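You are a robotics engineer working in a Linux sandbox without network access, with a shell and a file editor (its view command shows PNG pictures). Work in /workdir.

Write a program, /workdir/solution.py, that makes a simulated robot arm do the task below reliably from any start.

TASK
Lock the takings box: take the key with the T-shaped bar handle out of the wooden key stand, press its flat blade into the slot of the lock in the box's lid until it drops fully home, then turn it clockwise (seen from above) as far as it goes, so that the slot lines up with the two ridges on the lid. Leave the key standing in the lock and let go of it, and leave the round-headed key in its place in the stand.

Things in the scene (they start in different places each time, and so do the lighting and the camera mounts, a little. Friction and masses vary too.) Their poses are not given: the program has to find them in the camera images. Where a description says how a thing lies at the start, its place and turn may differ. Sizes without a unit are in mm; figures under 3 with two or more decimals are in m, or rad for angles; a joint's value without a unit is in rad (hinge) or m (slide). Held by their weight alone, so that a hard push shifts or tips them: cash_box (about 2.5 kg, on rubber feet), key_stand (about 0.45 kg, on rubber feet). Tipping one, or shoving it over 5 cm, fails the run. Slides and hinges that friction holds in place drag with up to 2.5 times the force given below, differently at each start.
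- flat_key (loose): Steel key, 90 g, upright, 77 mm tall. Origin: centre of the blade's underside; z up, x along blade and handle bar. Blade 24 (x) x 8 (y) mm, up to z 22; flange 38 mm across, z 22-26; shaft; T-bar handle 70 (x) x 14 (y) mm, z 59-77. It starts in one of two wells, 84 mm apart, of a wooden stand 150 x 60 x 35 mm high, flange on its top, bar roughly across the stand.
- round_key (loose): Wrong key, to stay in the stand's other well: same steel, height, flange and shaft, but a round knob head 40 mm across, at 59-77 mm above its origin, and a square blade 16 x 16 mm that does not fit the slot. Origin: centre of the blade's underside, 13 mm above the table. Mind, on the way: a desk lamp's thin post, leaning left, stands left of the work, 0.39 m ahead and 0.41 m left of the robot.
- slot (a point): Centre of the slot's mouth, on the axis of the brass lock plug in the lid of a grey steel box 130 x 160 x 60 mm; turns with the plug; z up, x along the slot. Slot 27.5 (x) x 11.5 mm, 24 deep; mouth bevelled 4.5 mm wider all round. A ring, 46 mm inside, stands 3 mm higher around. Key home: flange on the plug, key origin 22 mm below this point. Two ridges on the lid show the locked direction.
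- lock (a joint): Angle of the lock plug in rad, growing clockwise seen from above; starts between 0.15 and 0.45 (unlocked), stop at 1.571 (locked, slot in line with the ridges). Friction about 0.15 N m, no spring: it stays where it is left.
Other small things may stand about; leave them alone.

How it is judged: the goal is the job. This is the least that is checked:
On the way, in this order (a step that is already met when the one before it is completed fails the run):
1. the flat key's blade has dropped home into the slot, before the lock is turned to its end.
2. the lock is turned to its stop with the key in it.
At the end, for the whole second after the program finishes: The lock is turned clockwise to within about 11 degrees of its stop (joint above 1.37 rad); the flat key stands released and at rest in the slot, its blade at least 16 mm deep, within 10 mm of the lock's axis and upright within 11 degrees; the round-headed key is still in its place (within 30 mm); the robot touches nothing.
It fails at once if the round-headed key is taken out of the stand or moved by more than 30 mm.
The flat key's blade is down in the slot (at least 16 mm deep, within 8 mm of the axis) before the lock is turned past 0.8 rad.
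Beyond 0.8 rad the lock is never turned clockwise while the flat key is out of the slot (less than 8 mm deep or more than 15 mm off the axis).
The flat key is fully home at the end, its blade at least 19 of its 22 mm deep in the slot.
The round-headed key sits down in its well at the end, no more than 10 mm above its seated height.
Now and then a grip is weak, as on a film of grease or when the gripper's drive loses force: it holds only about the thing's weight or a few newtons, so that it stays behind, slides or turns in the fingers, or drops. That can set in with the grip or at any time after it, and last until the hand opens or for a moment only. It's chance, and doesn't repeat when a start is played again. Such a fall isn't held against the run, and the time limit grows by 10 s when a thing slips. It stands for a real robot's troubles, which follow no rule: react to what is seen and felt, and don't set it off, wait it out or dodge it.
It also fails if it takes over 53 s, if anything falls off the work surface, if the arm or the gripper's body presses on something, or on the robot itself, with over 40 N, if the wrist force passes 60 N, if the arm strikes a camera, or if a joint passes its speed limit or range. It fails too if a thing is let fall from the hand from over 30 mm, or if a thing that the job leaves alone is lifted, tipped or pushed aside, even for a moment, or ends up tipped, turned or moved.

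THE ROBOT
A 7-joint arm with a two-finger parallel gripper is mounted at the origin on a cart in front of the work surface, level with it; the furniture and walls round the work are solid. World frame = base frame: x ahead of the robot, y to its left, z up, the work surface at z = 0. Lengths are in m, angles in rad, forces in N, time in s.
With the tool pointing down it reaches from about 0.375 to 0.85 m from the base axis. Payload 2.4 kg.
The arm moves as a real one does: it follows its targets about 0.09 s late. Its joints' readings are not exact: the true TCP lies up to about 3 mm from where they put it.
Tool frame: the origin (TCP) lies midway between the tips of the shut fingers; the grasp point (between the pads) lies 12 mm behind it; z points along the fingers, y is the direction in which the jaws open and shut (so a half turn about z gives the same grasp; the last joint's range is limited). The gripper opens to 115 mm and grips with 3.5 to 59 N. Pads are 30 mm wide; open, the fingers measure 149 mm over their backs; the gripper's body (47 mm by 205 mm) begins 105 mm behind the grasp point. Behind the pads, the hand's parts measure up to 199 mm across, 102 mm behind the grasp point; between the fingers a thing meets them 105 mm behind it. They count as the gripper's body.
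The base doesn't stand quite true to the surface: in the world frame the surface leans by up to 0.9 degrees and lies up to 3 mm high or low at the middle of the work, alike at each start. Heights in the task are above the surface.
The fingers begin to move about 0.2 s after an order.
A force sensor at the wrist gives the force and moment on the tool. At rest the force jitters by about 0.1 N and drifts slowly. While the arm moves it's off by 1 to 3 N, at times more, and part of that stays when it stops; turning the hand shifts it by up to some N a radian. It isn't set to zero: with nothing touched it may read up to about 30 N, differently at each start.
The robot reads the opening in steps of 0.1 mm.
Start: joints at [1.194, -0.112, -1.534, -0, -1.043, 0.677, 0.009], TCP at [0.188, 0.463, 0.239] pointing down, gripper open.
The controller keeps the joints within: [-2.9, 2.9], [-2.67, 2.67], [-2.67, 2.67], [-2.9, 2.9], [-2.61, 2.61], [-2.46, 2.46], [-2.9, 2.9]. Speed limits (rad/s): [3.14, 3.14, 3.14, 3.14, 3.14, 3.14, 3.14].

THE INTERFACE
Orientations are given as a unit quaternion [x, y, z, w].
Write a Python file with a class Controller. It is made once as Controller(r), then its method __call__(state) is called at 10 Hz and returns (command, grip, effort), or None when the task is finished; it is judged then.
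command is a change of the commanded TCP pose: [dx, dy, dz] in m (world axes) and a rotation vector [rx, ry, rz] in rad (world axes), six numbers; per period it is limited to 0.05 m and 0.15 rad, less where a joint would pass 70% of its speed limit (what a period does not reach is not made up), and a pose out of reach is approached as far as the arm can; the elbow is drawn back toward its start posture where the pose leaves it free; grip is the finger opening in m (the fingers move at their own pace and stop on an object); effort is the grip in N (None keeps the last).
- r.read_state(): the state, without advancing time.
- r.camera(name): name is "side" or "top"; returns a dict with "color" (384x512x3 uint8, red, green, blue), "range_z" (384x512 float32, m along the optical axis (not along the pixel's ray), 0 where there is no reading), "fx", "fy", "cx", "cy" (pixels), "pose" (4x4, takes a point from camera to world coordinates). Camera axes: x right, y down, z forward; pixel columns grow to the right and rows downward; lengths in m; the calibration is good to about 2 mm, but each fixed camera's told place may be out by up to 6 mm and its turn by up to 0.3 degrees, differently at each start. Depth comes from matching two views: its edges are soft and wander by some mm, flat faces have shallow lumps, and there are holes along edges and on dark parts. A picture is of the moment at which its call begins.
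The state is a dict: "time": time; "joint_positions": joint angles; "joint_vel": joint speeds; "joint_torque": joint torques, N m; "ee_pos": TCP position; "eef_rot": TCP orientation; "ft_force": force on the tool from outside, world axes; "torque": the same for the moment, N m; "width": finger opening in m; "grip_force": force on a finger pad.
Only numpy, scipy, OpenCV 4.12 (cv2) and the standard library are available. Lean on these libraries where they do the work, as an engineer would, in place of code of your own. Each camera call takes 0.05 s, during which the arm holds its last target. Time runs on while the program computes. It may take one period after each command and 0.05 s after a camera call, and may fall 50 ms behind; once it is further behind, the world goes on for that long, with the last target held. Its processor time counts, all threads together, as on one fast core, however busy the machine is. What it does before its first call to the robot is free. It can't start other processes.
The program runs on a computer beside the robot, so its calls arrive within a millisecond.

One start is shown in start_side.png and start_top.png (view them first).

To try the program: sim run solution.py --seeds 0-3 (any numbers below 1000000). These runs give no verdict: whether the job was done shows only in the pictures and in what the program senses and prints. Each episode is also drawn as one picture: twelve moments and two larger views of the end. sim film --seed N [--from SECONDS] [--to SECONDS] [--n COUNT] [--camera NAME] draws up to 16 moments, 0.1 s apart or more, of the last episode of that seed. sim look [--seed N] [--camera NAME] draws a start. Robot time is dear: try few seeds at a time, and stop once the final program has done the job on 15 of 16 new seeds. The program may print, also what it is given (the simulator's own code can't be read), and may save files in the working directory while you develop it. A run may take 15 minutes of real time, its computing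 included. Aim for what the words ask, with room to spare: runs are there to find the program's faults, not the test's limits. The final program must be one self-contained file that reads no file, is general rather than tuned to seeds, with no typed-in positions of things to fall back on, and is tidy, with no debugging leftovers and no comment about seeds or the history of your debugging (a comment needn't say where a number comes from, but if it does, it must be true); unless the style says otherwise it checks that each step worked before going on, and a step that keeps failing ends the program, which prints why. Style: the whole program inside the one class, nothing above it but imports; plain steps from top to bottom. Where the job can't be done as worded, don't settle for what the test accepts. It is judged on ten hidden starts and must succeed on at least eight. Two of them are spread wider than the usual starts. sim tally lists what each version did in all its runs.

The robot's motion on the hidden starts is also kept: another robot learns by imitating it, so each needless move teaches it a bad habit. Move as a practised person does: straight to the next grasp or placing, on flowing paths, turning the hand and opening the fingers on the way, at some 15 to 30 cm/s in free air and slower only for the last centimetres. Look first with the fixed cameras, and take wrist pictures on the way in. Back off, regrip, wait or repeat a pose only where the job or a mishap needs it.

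View /workdir/start_side.png

View /workdir/start_top.png

```bash
cd /workdir; ls -la; sim --help; sim run --help; sim film --help; sim look --help; python3 -V; nproc; python3 -c "import matplotlib; print(matplotlib.__version__)"
```

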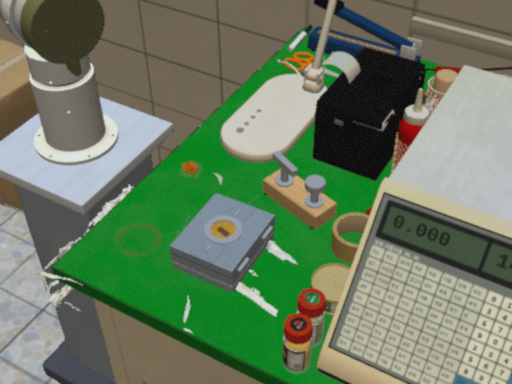

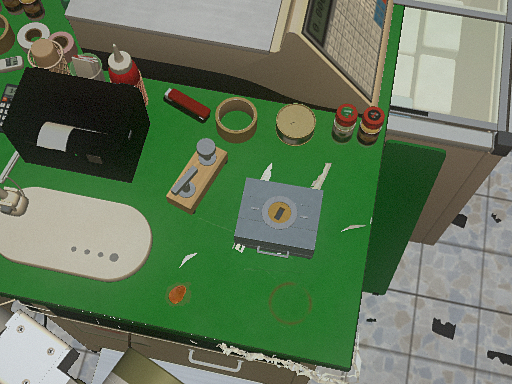

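```text
total 704
drwxr-xr-x  3 agent agent   4096 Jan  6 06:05 .
drwxr-xr-x 23 root  root    4096 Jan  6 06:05 ..
drwxr-xr-x  2 agent agent   4096 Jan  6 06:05 pics
-rw-r--r--  1 agent agent 335508 Jan  1  1970 start_side.png
-rw-r--r--  1 agent agent 370912 Jan  1  1970 start_top.png
usage: sim [-h] {run,look,film,tally} ...

positional arguments:
  {run,look,film,tally}

options:
  -h, --help            show this help message and exit
usage: sim run [-h] [--seeds SEEDS] [--film] program

positional arguments:
  program

options:
  -h, --help     show this help message and exit
  --seeds SEEDS
  --film
usage: sim film [-h] [--seed SEED] [--from START] [--to STOP] [--n N]
                [--camera CAMERA]

options:
  -h, --help       show this help message and exit
  --seed SEED
  --from START
  --to STOP
  --n N
  --camera CAMERA
usage: sim look [-h] [--seed SEED] [--camera CAMERA]

options:
  -h, --help       show this help message and exit
  --seed SEED
  --camera CAMERA
Python 3.13.15
4
Traceback (most recent call last):
  File "<string>", line 1, in <module>
    import matplotlib; print(matplotlib.__version__)
    ^^^^^^^^^^^^^^^^^
ModuleNotFoundError: No module named 'matplotlib'
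```

```bash
cd /workdir; mkdir -p data; cat > cap.py <<'E'
import numpy as np, pickle, time, os
class Controller:
    def __init__(s, r):
        s.r=r
    def __call__(s, st):
        d={'state':st}
        for n in ('top','side'):
            d[n]=[s.r.camera(n) for _ in range(3)]
        k=len(os.listdir('data'))
        pickle.dump(d,open('data/c%d.pkl'%k,'wb'))
        print(k,st)
        for n in ('top','side'):
            print(n,{a:b for a,b in d[n][0].items() if a not in('color','range_z')})
        return None
E
sim run cap.py --seeds 0-1; ls data pics
```

```text
seed 0: ran (1.6 s)
  peaks (forces smoothed over 0.04 s; joint_speed as a share of its limit): {'wrist_N': 1.18, 'joint_speed': 0.01}
  printed:
    1 {'time': 0.0, 'joint_positions': array([ 1.19373068e+00, -1.06687133e-01, -1.54426219e+00,  1.36590756e-03,
           -1.04544368e+00,  6.76733546e-01,  8.81624453e-03]), 'joint_vel': array([-0.00370697,  0.01981863, -0.02728408,  0.00305331, -0.00919807,
            0.00686718,  0.00021782]), 'joint_torque': array([ 1.69273758e-01, -3.36997102e+01,  3.90567108e+01, -1.71376508e+00,
            2.72443928e+00,  1.02998565e-01,  6.78092450e-03]), 'ee_pos': array([0.18537784, 0.45794287, 0.23002203]), 'eef_rot': array([-0.55845835,  0.8294826 , -0.00457883, -0.00786969]), 'ft_force': array([  4.14677775,   7.94669905, -13.30922728]), 'torque': array([ 0.35435162, -0.04510765,  0.08030234]), 'grip_force': 0.0, 'width': 0.11529}
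    top {'fx': 658.123782505883, 'fy': 658.123782505883, 'cx': 247.57557110603358, 'cy': 186.4113503790517, 'pose': array([[ 0.21812864, -0.89877547,  0.38029272,  0.00635345],
           [-0.97589987, -0.20338607,  0.07907936, -0.12966111],
           [ 0.00627165, -0.38837709, -0.92147919,  1.28334773],
           [ 0.        ,  0.        ,  0.        ,  1.        ]])}
    side {'fx': 705.9798049618356, 'fy': 705.9798049618356, 'cx': 266.0760200403138, 'cy': 194.95174762093887, 'pose': array([[ 0.85437953,  0.34668965, -0.38709419,  0.98780112],
           [ 0.51947827, -0.58894291,  0.61910304, -0.85852691],
           [-0.01333976, -0.73003598, -0.6832785 ,  0.96627923],
           [ 0.        ,  0.        ,  0.        ,  1.        ]])}
seed 1: ran (1.6 s)
  peaks (forces smoothed over 0.04 s; joint_speed as a share of its limit): {'wrist_N': 1.18, 'joint_speed': 0.01}
  printed:
    0 {'time': 0.0, 'joint_positions': array([ 1.19374028e+00, -1.06678337e-01, -1.54427558e+00,  1.35635347e-03,
           -1.04544096e+00,  6.76758934e-01,  8.79727273e-03]), 'joint_vel': array([-0.00355918,  0.02019398, -0.02535579,  0.00392767, -0.0090712 ,
            0.00610001,  0.00050738]), 'joint_torque': array([ 1.70228971e-01, -3.36926025e+01,  3.90601277e+01, -1.70530417e+00,
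            2.73077073e+00,  1.05728419e-01,  6.66963709e-03]), 'ee_pos': array([0.18537239, 0.4579295 , 0.23001114]), 'eef_rot': array([-0.55846952,  0.82947483, -0.00459538, -0.00788553]), 'ft_force': array([ 1.17692809, -7.59250952, -3.43241454]), 'torque': array([ 0.01408909, -0.05501551,  0.09893781]), 'grip_force': 0.0, 'width': 0.11529}
    top {'fx': 658.123782505883, 'fy': 658.123782505883, 'cx': 247.57557110603358, 'cy': 186.4113503790517, 'pose': array([[ 0.18947598, -0.91418461,  0.35828111,  0.00615034],
           [-0.98186341, -0.17396803,  0.07536158, -0.14036662],
           [-0.00656494, -0.36606232, -0.93056718,  1.27889872],
           [ 0.        ,  0.        ,  0.        ,  1.        ]])}
    side {'fx': 705.9798049618356, 'fy': 705.9798049618356, 'cx': 266.0760200403138, 'cy': 194.95174762093887, 'pose': array([[ 0.84041008,  0.37568053, -0.39060856,  1.00527592],
           [ 0.54190761, -0.59164703,  0.59690026, -0.8534577 ],
           [-0.00685859, -0.71331475, -0.70081027,  0.98954609],
           [ 0.        ,  0.        ,  0.        ,  1.        ]])}
2 run
data:
c0.pkl
c1.pkl

pics:
```

```bash
cd /workdir; cat > cap.py <<'E'
import numpy as np, pickle, time, os
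class Controller:
    def __init__(s, r):
        s.r=r
    def __call__(s, st):
        d={'state':st}
        for n in ('top','side'):
            d[n]=[s.r.camera(n) for _ in range(3)]
        k='%08d'%(int(abs(d['top'][0]['pose'][0,0])*1e8))
        pickle.dump(d,open('data/c%s.pkl'%k,'wb'))
        print(k)
        return None
E
mv data/c1.pkl data/s0.pkl; mv data/c0.pkl data/s1.pkl
sim run cap.py --seeds 2-9 > out.txt; python3 - <<'E'
import re,os
t=open('out.txt').read()
for s,k in re.findall(r'seed (\d+):.*?printed:\s+(\d+)',t,re.S):
    os.rename(f'data/c{k}.pkl',f'data/s{s}.pkl')
import pickle,numpy as np,cv2
for n in ('top','side'):
    ims=[pickle.load(open(f'data/s{i}.pkl','rb'))[n][0]['color'][:,:,::-1] for i in range(1,10)]
    cv2.imwrite(f'm_{n}.png',np.vstack([np.hstack(ims[i*3:i*3+3]) for i in range(3)]))
E
ls data pics
```

View /workdir/m_top.png

View /workdir/m_side.png

```text
data:
s0.pkl
s1.pkl
s2.pkl
s3.pkl
s4.pkl
s5.pkl
s6.pkl
s7.pkl
s8.pkl
s9.pkl

pics:
```

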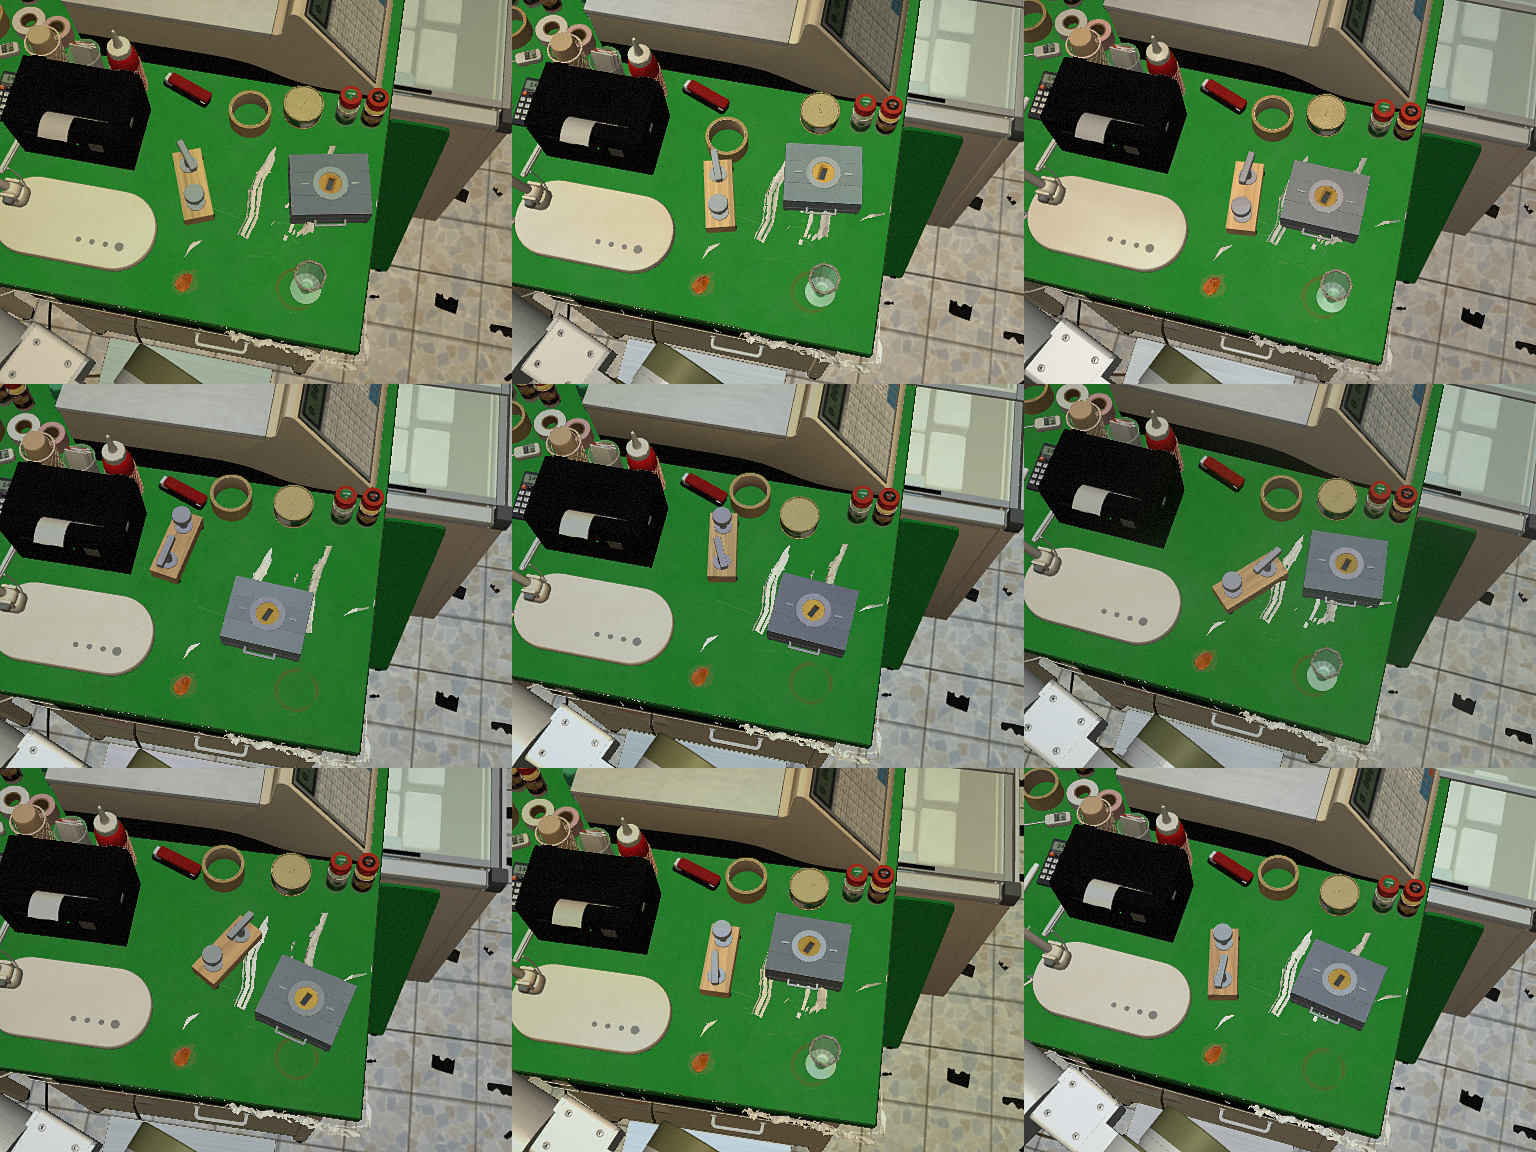

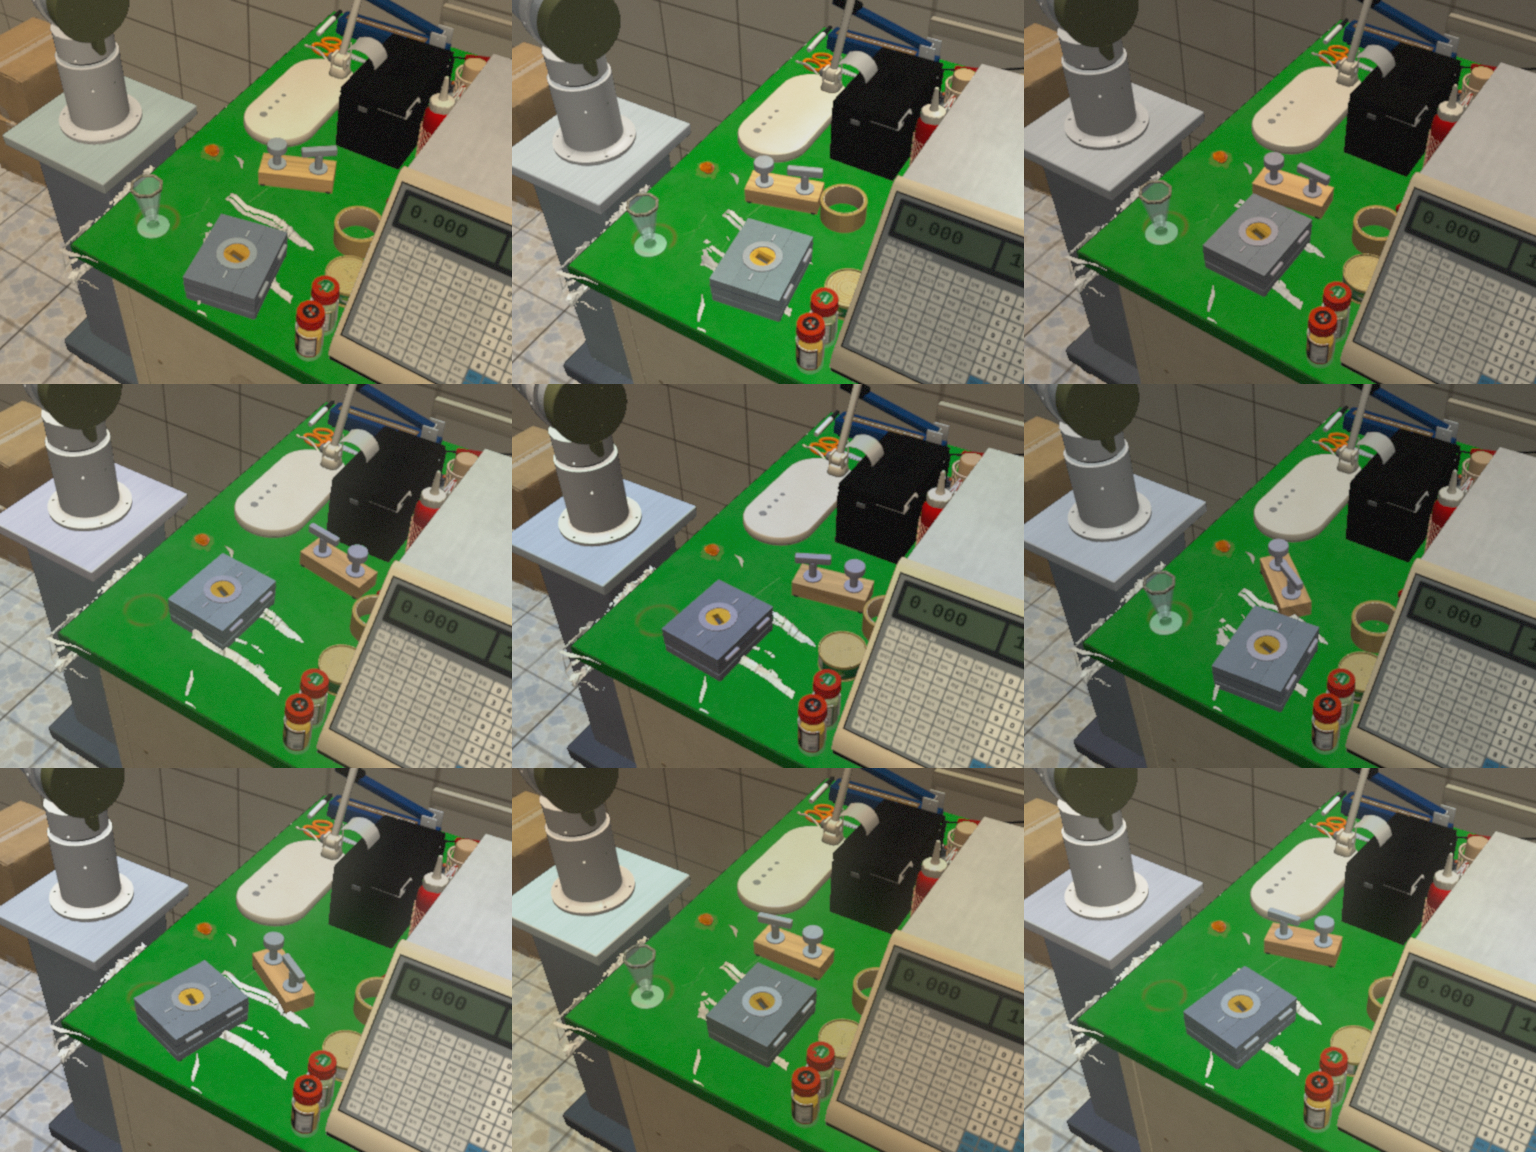

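```bash
cd /workdir; cat > lib.py <<'E'
import pickle,numpy as np,cv2
def load(i): return pickle.load(open(f'data/s{i}.pkl','rb'))
def cloud(c,z=None):
    z=c['range_z'] if z is None else z
    v,u=np.mgrid[:384,:512]
    p=np.dstack([(u-c['cx'])/c['fx']*z,(v-c['cy'])/c['fy']*z,z])
    return p@c['pose'][:3,:3].T+c['pose'][:3,3]
E
python3 - <<'E'
from lib import *
d=load(3)
rows=[]
for n,(x0,y0) in (('top',(190,135)),('side',(165,135))):
    c=d[n][0];P=cloud(c)
    h=np.clip((P[...,2]+.01)/.12*255,0,255).astype('uint8');h=cv2.applyColorMap(h,cv2.COLORMAP_TURBO);h[c['range_z']==0]=0
    rows.append(np.hstack([cv2.resize(a[y0:y0+140,x0:x0+170],None,fx=5,fy=5,interpolation=cv2.INTER_NEAREST) for a in (c['color'][...,::-1],h)]))
    a,b=d[n][0],d[n][1]
    m=(a['range_z']>0)&(b['range_z']>0)
    print(np.percentile(abs(a['range_z']-b['range_z'])[m],[50,90]),np.std(a['color']*1.-b['color']))
cv2.imwrite('z.png',np.vstack(rows))
E
```

View /workdir/z.png

```text
[0.00352836 0.01031392] 5.039250111986556
[0.00338584 0.01093506] 3.299043359125727
```

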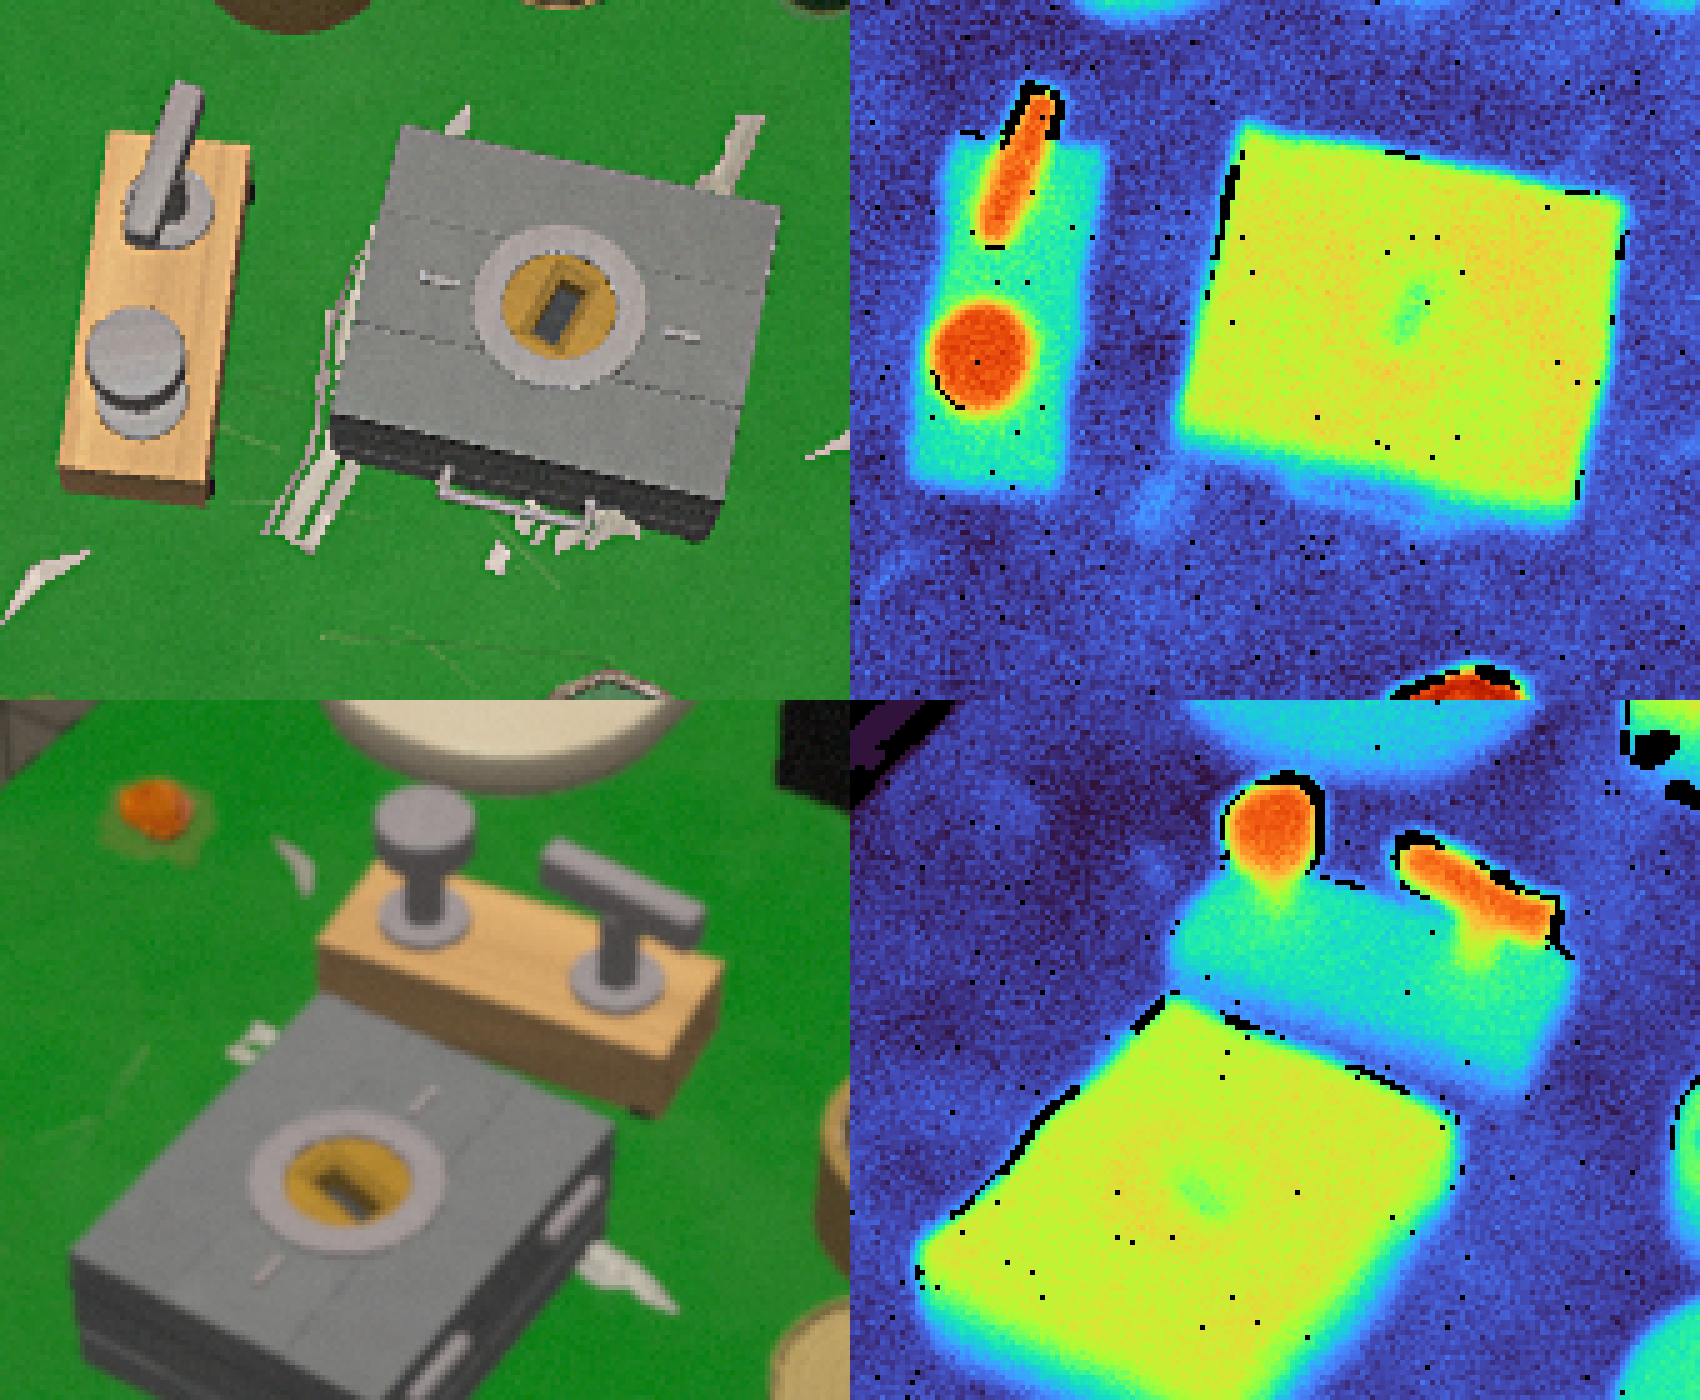

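```bash
cd /workdir; python3 - <<'E'
from lib import *
for i in range(10):
    d=load(i)
    for n in ('top','side'):
        c=d[n][0];z=np.median([k['range_z'] for k in d[n]],0);P=cloud(c,z)
        col=c['color'].astype(float)
        m=(col[...,1]>1.5*col[...,0])&(col[...,1]>1.5*col[...,2])&(z>0)&(abs(P[...,2])<.03)&(P[...,0]>.3)&(P[...,0]<.7)&(abs(P[...,1]+.08)<.25)
        m=cv2.erode(m.astype('uint8'),np.ones((7,7)))>0
        Q=P[m];A=np.c_[Q[:,0]-.5,Q[:,1]+.08,np.ones(len(Q))]
        s=np.linalg.lstsq(A,Q[:,2],rcond=None)[0]
        print(i,n,np.round(s*1000,1),round(np.std(A@s-Q[:,2])*1000,1),end='   ')
    print()
d=load(3)
H=np.zeros((600,700))
for n in ('top','side'):
    c=d[n][0];z=np.median([k['range_z'] for k in d[n]],0);P=cloud(c,z)[z>0]
    r=((1.0-P[:,0])/.002).astype(int);cc=((.8-P[:,1])/.002).astype(int)
    k=(r>=0)&(r<600)&(cc>=0)&(cc<700)
    np.maximum.at(H,(r[k],cc[k]),P[k,2]+.03)
H=cv2.dilate(H,np.ones((2,2)))
im=cv2.applyColorMap(np.clip(H/.4*255,0,255).astype('uint8'),cv2.COLORMAP_TURBO)
for x in np.arange(0,1,.1): cv2.line(im,(0,int((1-x)/.002)),(700,int((1-x)/.002)),(255,255,255),1);cv2.putText(im,'%.1f'%x,(0,int((1-x)/.002)),0,.4,(255,255,255))
for y in np.arange(-.5,.8,.1): cv2.line(im,(int((.8-y)/.002),0),(int((.8-y)/.002),600),(255,255,255),1);cv2.putText(im,'%.1f'%y,(int((.8-y)/.002),590),0,.4,(255,255,255))
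cv2.imwrite('z.png',cv2.resize(im,None,fx=1.6,fy=1.6))
E
sim look --seed 3; sim look --seed 3 --camera foo; ls pics
```

View /workdir/z.png

```text
0 top [ 1.  -1.3  0.6] 2.3   0 side [ 1.3  0.7 -0.1] 2.5   
1 top [ 5.   0.5 -3.9] 2.3   1 side [ 3.2 -3.9 -0.8] 2.5   
2 top [ 8.2 -2.3  4.3] 2.2   2 side [ 7.7  5.7 -0.1] 2.4   
3 top [ 3.9 -6.8 -1.3] 2.2   3 side [ 8.3 -5.1 -2. ] 2.4   
4 top [ 4.1 -1.1 -2.7] 2.1   4 side [ 2.1 -0.2 -3.1] 2.2   
5 top [ 4.  -1.2 -2.8] 2.3   5 side [1.4 4.  2.7] 2.8   
6 top [ 6.2 -5.2 -3.2] 2.3   6 side [ 6.5 -1.4 -1.2] 2.3   
7 top [ 9.4 -3.6  3.2] 2.2   7 side [3.1 2.5 2.1] 2.7   
8 top [ 5.7 -5.2  2.3] 2.3   8 side [ 4.6 -2.   3.2] 2.4   
9 top [ 3.9 -6.5  6.3] 2.2   9 side [ 0.8  4.5 -2.4] 2.4   
picture: /workdir/pics/look_1.png
look_1.png
refused: cameras: side, top
```

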